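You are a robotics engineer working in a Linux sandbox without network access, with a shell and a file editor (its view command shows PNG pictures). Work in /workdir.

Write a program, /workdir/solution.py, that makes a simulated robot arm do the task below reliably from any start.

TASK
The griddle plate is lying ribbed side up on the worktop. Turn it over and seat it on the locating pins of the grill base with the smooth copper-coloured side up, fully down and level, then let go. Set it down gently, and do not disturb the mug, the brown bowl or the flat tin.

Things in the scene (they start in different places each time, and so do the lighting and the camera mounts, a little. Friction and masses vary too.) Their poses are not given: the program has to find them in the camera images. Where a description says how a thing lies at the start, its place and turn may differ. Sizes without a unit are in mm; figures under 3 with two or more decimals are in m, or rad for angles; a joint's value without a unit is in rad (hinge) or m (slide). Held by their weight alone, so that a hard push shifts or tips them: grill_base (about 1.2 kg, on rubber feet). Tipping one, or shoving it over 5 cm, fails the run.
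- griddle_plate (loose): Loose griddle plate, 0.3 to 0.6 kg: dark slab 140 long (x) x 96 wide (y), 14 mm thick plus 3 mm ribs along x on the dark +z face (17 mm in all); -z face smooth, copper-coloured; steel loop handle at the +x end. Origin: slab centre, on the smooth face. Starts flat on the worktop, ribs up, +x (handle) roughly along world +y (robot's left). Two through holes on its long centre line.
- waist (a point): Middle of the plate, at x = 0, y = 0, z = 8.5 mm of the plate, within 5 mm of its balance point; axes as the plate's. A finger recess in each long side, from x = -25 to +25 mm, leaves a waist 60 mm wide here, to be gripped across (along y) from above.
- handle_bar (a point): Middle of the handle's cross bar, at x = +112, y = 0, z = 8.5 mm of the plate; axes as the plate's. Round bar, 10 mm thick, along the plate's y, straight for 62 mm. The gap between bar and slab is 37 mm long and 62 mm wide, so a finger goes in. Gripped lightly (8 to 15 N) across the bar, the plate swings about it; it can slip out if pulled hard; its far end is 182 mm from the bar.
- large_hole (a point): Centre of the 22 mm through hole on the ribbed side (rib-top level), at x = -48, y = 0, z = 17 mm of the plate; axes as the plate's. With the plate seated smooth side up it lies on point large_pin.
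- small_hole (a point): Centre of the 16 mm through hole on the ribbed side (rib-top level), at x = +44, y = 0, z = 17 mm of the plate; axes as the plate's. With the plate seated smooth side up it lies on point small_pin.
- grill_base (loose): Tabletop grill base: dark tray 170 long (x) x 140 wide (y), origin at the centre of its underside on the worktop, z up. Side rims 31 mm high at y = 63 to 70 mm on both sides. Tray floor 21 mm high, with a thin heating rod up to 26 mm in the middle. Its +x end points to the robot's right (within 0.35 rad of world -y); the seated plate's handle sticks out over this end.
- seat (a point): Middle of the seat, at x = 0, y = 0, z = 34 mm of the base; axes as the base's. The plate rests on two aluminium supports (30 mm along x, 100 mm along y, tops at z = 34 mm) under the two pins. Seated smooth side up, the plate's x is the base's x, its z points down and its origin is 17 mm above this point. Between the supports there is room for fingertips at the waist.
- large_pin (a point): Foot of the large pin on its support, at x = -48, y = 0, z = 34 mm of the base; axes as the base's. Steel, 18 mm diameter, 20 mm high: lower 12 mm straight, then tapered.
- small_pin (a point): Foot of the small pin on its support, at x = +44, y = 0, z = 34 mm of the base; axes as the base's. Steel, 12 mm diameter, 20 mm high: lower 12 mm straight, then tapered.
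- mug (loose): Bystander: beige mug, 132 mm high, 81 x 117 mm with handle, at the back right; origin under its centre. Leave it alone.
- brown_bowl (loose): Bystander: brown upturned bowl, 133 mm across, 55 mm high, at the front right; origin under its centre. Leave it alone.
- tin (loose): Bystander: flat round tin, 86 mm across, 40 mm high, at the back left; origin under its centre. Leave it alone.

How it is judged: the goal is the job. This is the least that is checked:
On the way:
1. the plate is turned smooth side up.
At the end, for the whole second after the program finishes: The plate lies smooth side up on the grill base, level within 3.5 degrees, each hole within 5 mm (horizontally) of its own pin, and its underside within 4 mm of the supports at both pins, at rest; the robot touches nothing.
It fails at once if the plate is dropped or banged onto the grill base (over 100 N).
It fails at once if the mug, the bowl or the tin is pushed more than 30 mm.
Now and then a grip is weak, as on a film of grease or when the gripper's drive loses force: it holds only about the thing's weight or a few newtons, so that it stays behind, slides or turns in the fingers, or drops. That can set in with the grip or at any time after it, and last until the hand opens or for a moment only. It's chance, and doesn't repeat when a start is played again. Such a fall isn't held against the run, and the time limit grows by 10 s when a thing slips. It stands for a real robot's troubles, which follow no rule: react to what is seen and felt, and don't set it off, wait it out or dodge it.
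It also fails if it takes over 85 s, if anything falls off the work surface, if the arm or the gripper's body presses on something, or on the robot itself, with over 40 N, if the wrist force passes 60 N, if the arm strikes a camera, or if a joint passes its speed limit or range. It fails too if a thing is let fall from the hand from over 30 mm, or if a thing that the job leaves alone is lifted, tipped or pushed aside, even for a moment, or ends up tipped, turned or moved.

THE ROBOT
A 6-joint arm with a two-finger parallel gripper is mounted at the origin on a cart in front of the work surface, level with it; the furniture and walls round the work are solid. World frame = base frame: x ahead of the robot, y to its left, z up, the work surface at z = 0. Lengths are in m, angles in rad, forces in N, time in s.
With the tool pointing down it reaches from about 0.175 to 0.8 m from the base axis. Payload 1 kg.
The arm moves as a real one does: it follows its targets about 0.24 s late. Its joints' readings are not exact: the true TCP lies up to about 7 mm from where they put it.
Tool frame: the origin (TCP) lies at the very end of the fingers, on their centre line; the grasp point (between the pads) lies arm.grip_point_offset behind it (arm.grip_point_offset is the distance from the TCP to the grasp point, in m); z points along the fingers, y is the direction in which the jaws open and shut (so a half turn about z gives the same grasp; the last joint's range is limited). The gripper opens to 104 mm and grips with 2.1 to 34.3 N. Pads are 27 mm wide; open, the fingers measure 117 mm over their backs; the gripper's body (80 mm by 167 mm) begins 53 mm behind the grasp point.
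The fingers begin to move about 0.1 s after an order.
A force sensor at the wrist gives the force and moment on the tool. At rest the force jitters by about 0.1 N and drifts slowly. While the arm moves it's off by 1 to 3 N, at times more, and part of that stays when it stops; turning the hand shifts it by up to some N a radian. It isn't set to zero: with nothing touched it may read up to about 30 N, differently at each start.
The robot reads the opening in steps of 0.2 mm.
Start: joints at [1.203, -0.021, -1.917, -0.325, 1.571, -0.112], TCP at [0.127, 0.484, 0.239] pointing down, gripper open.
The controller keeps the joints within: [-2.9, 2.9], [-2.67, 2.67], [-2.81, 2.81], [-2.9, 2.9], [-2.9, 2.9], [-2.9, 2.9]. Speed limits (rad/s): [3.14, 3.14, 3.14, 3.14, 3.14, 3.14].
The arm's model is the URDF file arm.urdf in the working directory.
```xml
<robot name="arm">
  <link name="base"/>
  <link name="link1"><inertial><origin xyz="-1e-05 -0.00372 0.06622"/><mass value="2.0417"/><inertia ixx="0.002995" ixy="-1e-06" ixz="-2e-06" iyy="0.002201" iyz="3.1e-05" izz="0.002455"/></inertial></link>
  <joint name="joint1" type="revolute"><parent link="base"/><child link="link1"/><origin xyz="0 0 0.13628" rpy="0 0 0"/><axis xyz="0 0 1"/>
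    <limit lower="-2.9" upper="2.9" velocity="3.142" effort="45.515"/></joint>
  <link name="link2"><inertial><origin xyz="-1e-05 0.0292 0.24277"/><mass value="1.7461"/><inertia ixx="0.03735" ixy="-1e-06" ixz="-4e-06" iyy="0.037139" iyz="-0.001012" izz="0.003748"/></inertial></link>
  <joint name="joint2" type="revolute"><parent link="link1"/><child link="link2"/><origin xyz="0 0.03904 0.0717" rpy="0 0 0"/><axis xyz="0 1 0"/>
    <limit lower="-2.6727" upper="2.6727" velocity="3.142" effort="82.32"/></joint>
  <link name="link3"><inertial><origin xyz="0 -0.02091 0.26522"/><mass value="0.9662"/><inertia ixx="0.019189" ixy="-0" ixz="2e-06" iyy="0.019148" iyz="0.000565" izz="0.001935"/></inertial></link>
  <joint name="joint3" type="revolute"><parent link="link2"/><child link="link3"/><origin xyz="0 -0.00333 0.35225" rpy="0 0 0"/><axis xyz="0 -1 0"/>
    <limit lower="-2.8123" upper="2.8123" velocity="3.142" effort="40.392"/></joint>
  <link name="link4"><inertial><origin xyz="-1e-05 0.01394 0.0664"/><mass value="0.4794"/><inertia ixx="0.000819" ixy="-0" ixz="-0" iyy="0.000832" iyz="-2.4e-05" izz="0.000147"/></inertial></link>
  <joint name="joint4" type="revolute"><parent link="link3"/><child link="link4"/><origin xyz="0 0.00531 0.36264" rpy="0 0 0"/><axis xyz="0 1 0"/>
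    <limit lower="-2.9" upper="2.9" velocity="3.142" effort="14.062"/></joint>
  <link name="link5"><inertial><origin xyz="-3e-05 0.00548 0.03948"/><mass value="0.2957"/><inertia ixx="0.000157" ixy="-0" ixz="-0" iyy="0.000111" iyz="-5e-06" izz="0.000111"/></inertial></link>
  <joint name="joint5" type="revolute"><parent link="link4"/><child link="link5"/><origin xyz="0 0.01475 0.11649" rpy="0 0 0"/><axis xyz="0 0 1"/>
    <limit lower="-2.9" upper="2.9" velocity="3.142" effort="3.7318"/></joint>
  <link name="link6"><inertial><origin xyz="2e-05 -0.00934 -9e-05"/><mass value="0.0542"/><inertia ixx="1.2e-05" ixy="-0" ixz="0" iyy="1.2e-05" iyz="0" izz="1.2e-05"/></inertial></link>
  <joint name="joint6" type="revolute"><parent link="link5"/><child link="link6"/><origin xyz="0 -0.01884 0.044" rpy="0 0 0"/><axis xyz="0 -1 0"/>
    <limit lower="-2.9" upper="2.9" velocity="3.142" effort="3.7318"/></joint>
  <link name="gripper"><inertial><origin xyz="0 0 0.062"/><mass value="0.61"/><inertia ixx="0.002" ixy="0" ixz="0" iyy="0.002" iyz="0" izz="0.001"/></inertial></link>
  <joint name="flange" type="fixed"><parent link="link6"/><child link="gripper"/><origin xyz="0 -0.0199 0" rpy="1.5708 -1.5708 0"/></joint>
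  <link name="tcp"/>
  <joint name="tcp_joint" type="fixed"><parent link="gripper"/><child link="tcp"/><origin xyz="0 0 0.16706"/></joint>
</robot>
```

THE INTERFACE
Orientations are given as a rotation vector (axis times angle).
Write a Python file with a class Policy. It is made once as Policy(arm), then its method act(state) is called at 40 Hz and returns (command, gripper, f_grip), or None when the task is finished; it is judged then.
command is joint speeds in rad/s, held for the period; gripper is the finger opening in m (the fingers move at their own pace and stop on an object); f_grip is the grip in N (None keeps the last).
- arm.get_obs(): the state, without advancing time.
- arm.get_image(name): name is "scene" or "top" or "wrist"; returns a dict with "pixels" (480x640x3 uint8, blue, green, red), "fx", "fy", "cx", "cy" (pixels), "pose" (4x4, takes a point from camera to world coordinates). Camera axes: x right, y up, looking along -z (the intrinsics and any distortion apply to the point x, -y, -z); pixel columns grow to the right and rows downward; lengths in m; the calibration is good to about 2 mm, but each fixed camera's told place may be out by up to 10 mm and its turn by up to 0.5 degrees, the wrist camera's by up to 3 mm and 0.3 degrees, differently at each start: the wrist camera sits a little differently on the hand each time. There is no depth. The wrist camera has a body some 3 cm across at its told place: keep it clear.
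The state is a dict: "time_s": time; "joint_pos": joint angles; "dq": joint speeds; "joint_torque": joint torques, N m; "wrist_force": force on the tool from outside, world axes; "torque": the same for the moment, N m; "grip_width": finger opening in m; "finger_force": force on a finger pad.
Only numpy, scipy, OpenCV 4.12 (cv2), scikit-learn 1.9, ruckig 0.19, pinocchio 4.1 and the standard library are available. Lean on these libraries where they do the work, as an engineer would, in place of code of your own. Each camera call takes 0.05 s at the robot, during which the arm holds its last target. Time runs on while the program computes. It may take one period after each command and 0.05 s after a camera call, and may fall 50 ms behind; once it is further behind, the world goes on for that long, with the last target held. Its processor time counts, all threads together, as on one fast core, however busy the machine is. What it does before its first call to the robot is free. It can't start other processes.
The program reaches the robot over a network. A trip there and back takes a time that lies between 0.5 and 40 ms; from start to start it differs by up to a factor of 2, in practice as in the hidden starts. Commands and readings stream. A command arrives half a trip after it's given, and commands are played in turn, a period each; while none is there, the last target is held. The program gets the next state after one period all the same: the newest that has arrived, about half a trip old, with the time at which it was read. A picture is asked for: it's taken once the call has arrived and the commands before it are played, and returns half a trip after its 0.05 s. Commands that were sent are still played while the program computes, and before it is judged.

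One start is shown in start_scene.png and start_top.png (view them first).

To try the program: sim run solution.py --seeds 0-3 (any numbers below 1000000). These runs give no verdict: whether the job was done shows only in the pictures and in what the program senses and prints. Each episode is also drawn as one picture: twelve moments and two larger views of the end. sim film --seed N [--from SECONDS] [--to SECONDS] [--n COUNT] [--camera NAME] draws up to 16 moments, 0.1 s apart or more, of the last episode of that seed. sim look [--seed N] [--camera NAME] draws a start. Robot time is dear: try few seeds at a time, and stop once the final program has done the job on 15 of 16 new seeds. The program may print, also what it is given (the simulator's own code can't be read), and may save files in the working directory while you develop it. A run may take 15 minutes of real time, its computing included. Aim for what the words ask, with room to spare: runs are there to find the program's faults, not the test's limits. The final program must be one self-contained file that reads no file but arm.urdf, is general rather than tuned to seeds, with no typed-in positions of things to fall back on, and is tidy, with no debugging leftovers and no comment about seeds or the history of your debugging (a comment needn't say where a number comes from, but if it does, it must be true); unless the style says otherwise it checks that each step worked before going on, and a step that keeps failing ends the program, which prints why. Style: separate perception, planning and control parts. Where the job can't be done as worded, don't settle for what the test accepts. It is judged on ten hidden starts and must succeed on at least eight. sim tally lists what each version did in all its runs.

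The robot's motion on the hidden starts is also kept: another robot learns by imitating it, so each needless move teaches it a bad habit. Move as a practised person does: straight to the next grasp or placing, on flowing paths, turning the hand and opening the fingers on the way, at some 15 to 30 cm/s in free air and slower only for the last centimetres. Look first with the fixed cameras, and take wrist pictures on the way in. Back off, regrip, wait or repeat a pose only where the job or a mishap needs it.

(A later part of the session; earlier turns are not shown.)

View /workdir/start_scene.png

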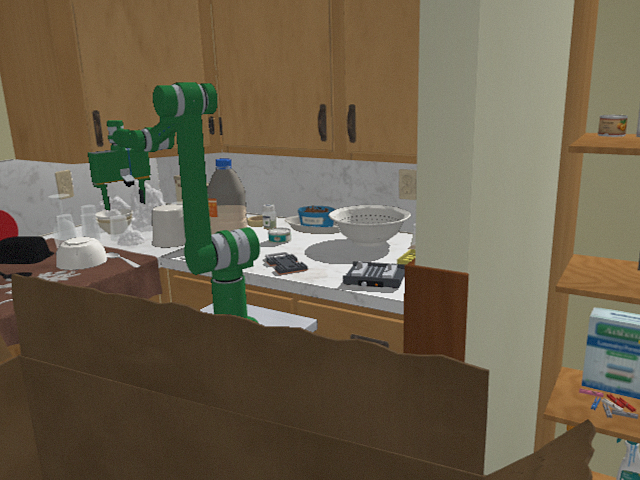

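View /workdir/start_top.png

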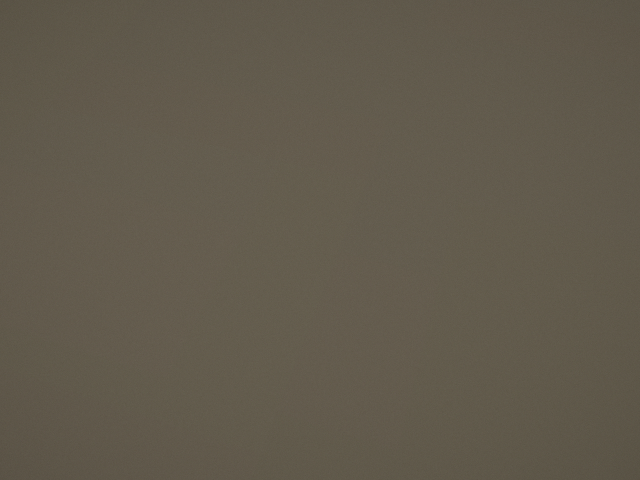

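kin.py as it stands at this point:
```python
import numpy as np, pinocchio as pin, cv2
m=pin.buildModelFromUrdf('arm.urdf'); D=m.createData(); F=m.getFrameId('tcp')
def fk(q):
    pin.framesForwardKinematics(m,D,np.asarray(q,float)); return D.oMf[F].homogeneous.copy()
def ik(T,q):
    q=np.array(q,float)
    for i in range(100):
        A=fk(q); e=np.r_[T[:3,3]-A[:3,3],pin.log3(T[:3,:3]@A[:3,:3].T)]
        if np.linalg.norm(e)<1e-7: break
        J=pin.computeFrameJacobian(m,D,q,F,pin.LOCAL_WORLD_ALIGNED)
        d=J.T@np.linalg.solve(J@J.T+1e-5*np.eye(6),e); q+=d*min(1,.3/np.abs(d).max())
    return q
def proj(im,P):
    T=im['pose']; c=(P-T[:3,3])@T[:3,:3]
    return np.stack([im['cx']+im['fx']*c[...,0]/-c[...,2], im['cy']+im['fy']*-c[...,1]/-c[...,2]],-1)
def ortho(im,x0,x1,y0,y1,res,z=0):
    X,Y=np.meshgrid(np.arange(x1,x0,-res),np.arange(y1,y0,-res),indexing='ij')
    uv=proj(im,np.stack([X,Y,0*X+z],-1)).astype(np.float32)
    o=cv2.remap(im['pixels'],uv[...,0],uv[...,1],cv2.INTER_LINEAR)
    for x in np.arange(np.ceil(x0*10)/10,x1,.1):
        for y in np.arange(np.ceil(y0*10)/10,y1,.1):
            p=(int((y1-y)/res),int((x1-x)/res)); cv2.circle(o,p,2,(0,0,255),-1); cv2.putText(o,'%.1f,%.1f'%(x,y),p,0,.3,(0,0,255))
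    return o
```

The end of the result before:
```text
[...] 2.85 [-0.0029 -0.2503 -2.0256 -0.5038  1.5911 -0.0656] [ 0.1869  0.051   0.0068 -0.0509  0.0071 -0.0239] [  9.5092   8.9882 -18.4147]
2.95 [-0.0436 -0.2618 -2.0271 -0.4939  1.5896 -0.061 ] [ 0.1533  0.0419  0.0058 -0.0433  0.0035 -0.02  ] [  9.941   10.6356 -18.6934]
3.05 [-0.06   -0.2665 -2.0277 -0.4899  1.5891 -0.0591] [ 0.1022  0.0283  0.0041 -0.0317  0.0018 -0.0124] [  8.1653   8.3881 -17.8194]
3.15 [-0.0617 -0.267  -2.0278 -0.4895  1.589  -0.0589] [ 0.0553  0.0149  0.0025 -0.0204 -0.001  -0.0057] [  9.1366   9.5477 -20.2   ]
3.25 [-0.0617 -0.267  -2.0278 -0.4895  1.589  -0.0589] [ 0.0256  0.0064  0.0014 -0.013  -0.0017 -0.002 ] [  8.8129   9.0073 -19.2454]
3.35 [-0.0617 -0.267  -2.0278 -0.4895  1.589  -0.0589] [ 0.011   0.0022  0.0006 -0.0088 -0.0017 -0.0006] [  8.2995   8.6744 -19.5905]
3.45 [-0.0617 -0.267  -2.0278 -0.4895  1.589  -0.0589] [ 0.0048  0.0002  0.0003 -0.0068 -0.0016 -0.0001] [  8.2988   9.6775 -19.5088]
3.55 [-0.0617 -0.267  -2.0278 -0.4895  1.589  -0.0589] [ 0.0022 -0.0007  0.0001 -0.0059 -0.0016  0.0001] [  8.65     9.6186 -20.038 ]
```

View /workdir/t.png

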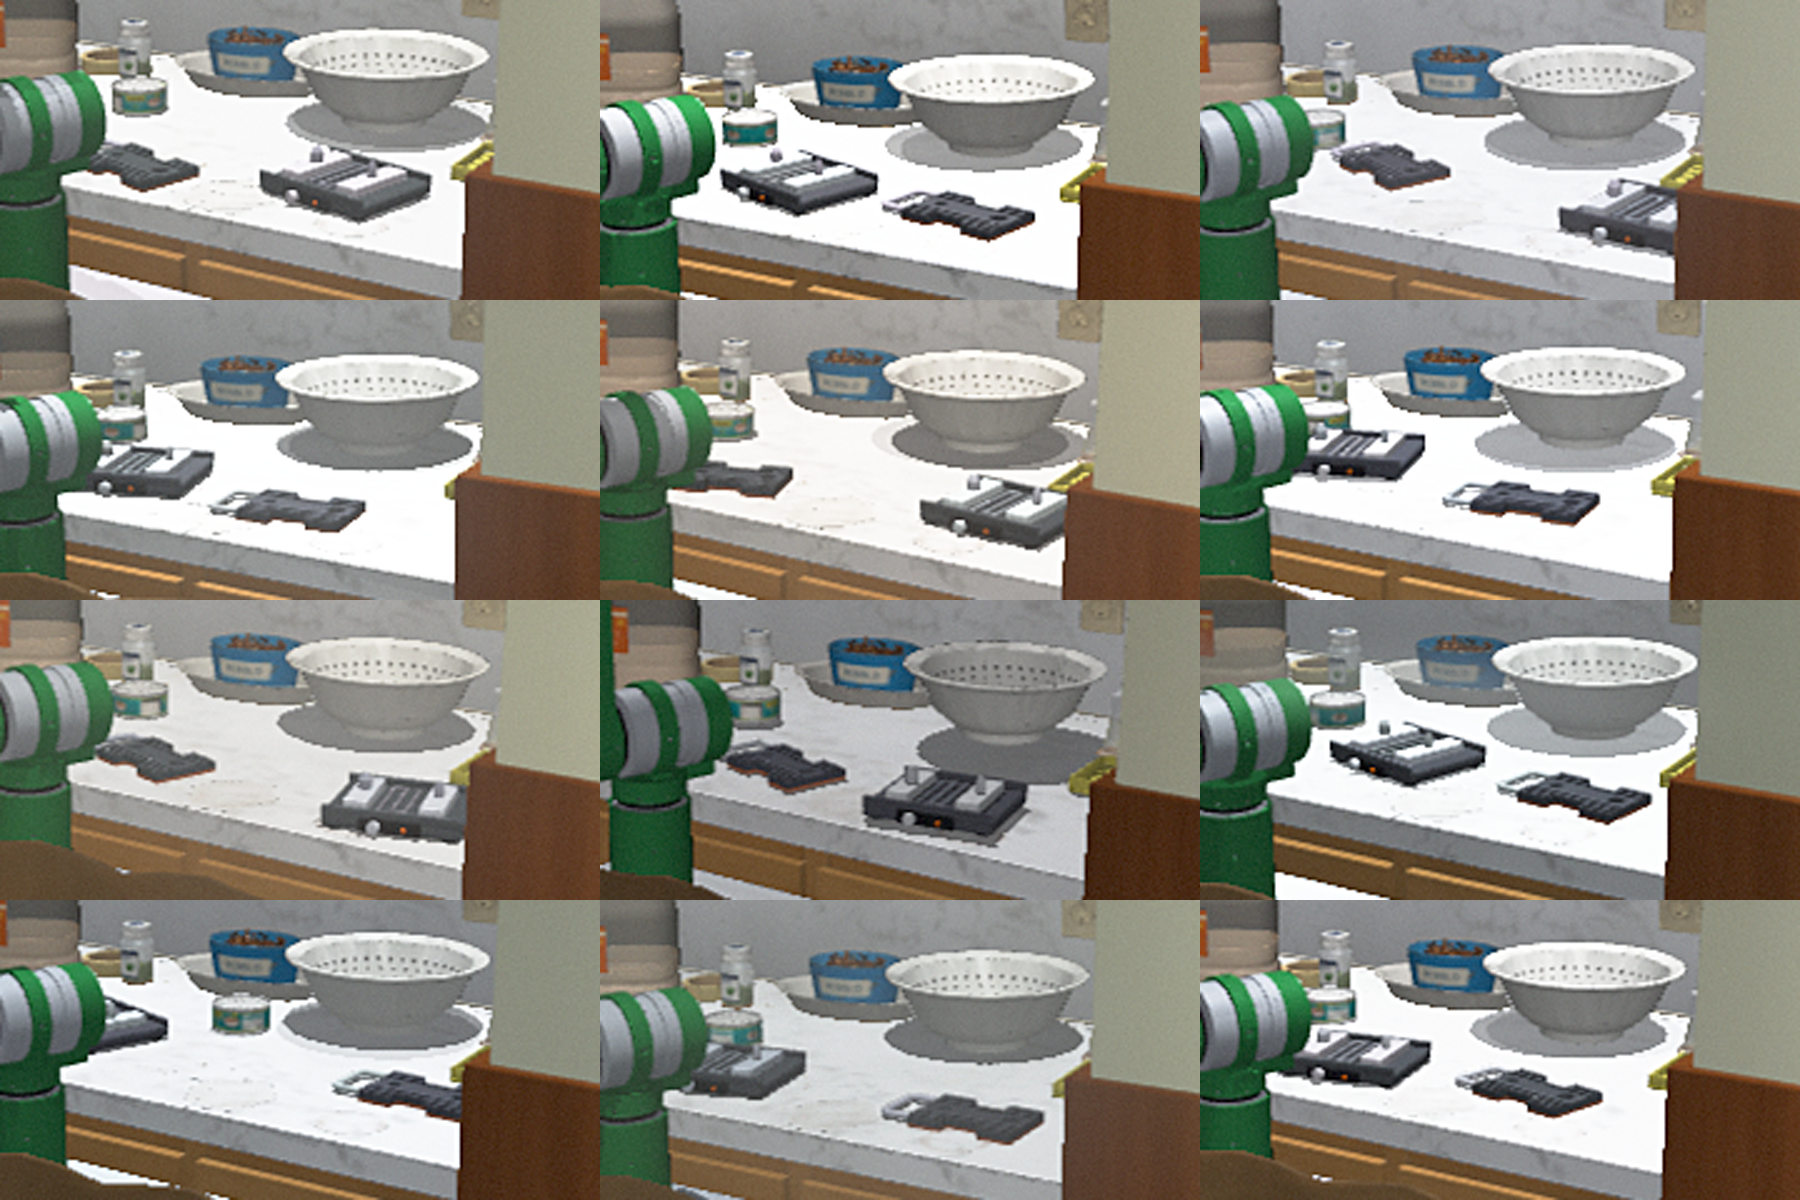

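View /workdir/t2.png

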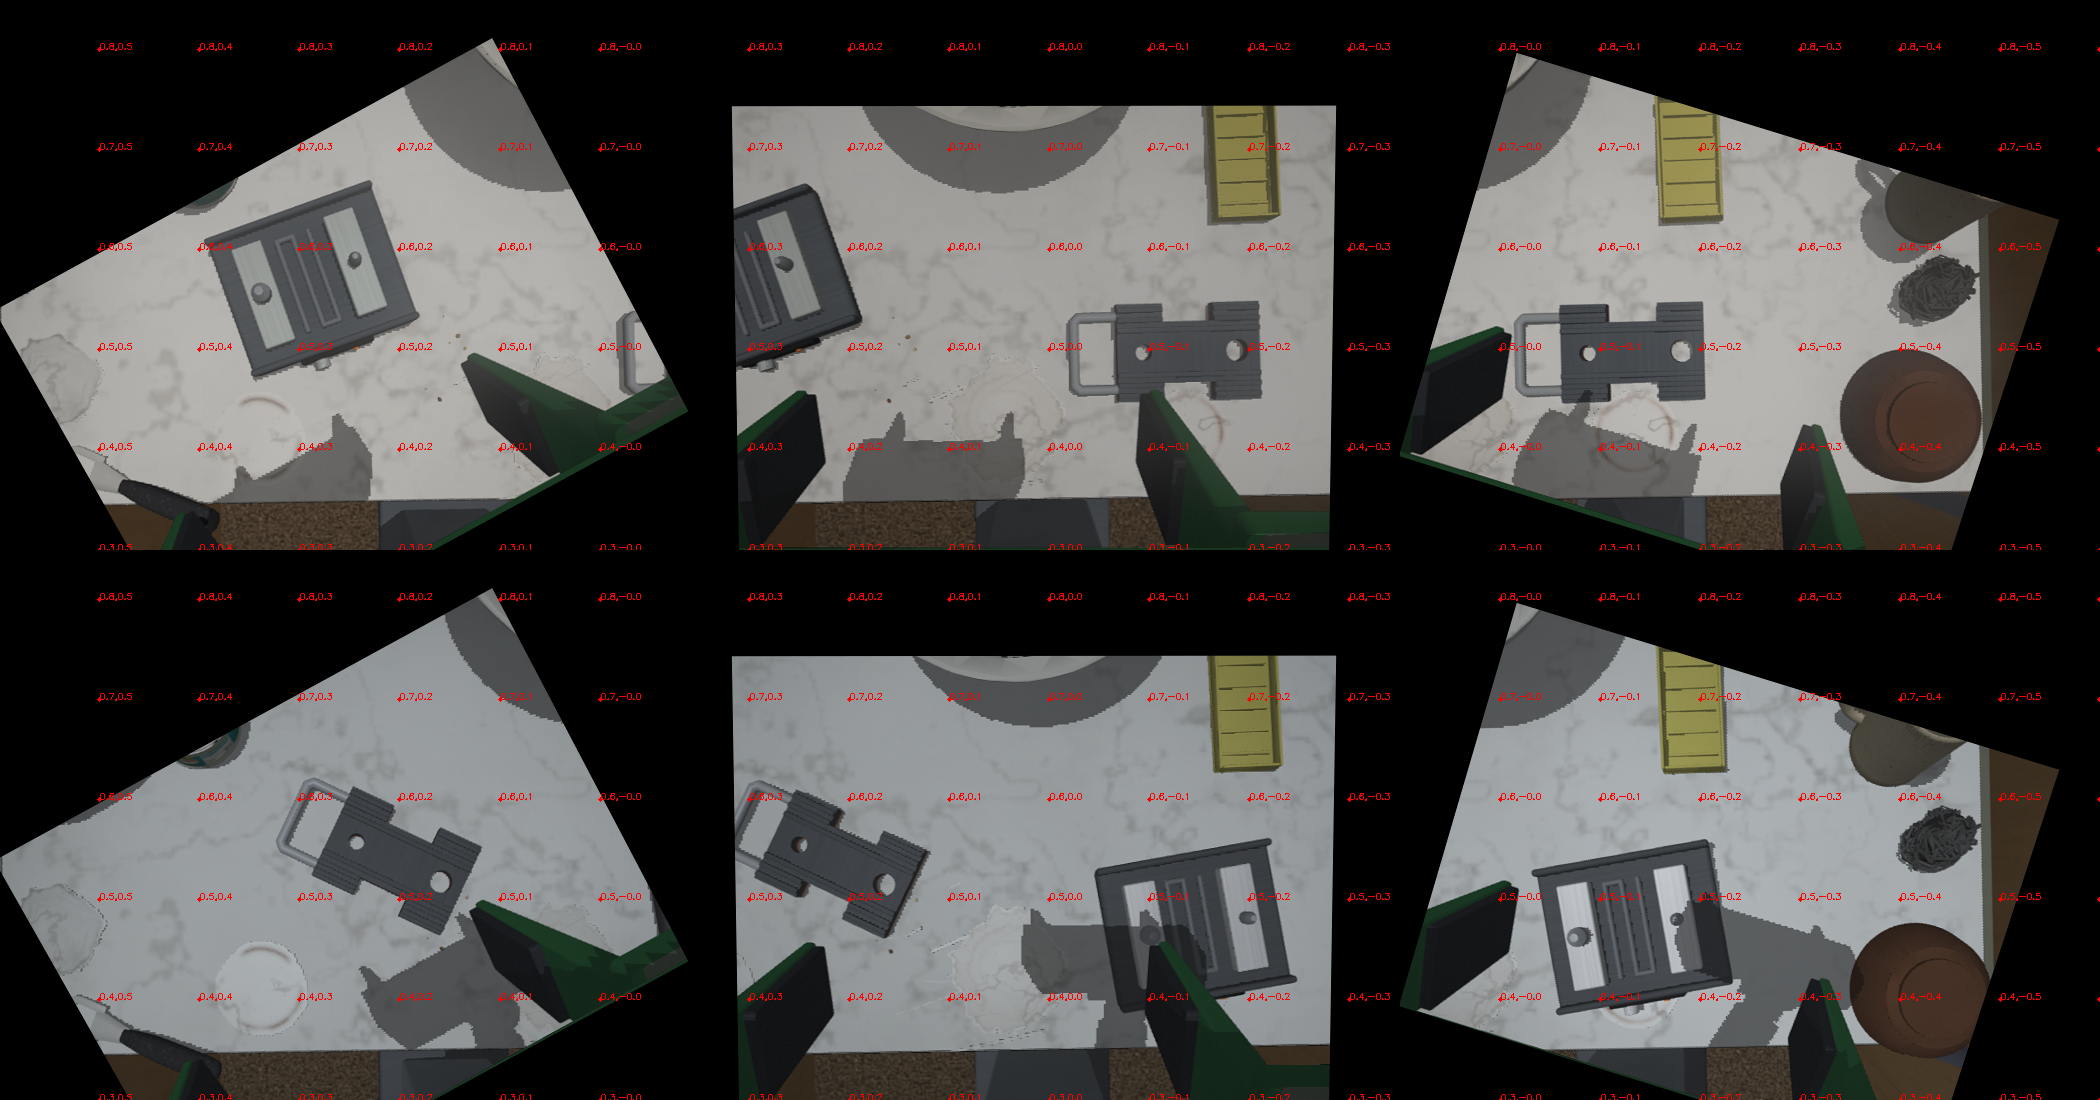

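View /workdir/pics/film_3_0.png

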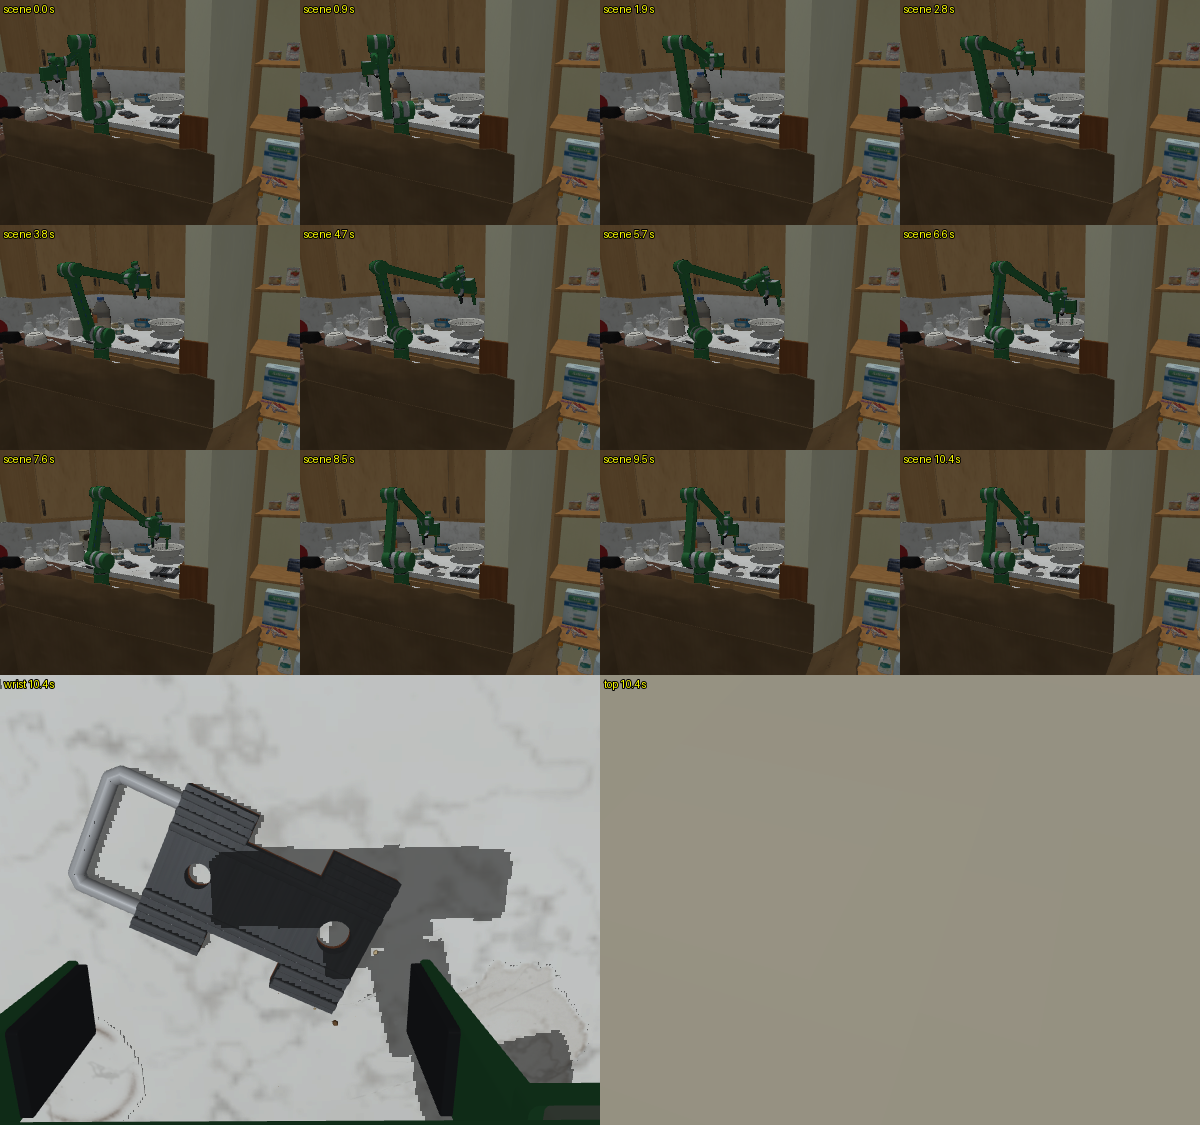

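```bash
cd /workdir; python3 -c "
from kin import *
import pickle
A=[i for i in pickle.load(open('d/s1.pkl','rb'))[0] if i['name']=='wrist']
B=[i for i in pickle.load(open('d/s2.pkl','rb'))[0] if i['name']=='wrist']
def z(im,x,y,w,h,f): return cv2.resize(cv2.convertScaleAbs(im['pixels'][y:y+h,x:x+w],alpha=1.4),None,fx=f,fy=f,interpolation=cv2.INTER_CUBIC)
cv2.imwrite('t.png',np.vstack([np.hstack([z(A[3],120,180,380,240,2.5),z(B[4],60,85,380,240,2.5)]),np.hstack([z(A[0],180,25,380,240,2.5),z(B[3],160,200,380,240,2.5)])]))
cv2.imwrite('t2.png',np.vstack([np.hstack([z(I[k],0,290,160,190,3),z(I[k],410,290,160,190,3)]) for I,k in((A,3),(B,4))]))
"; python3 -c "import mujoco"
```

View /workdir/t.png

View /workdir/t2.png

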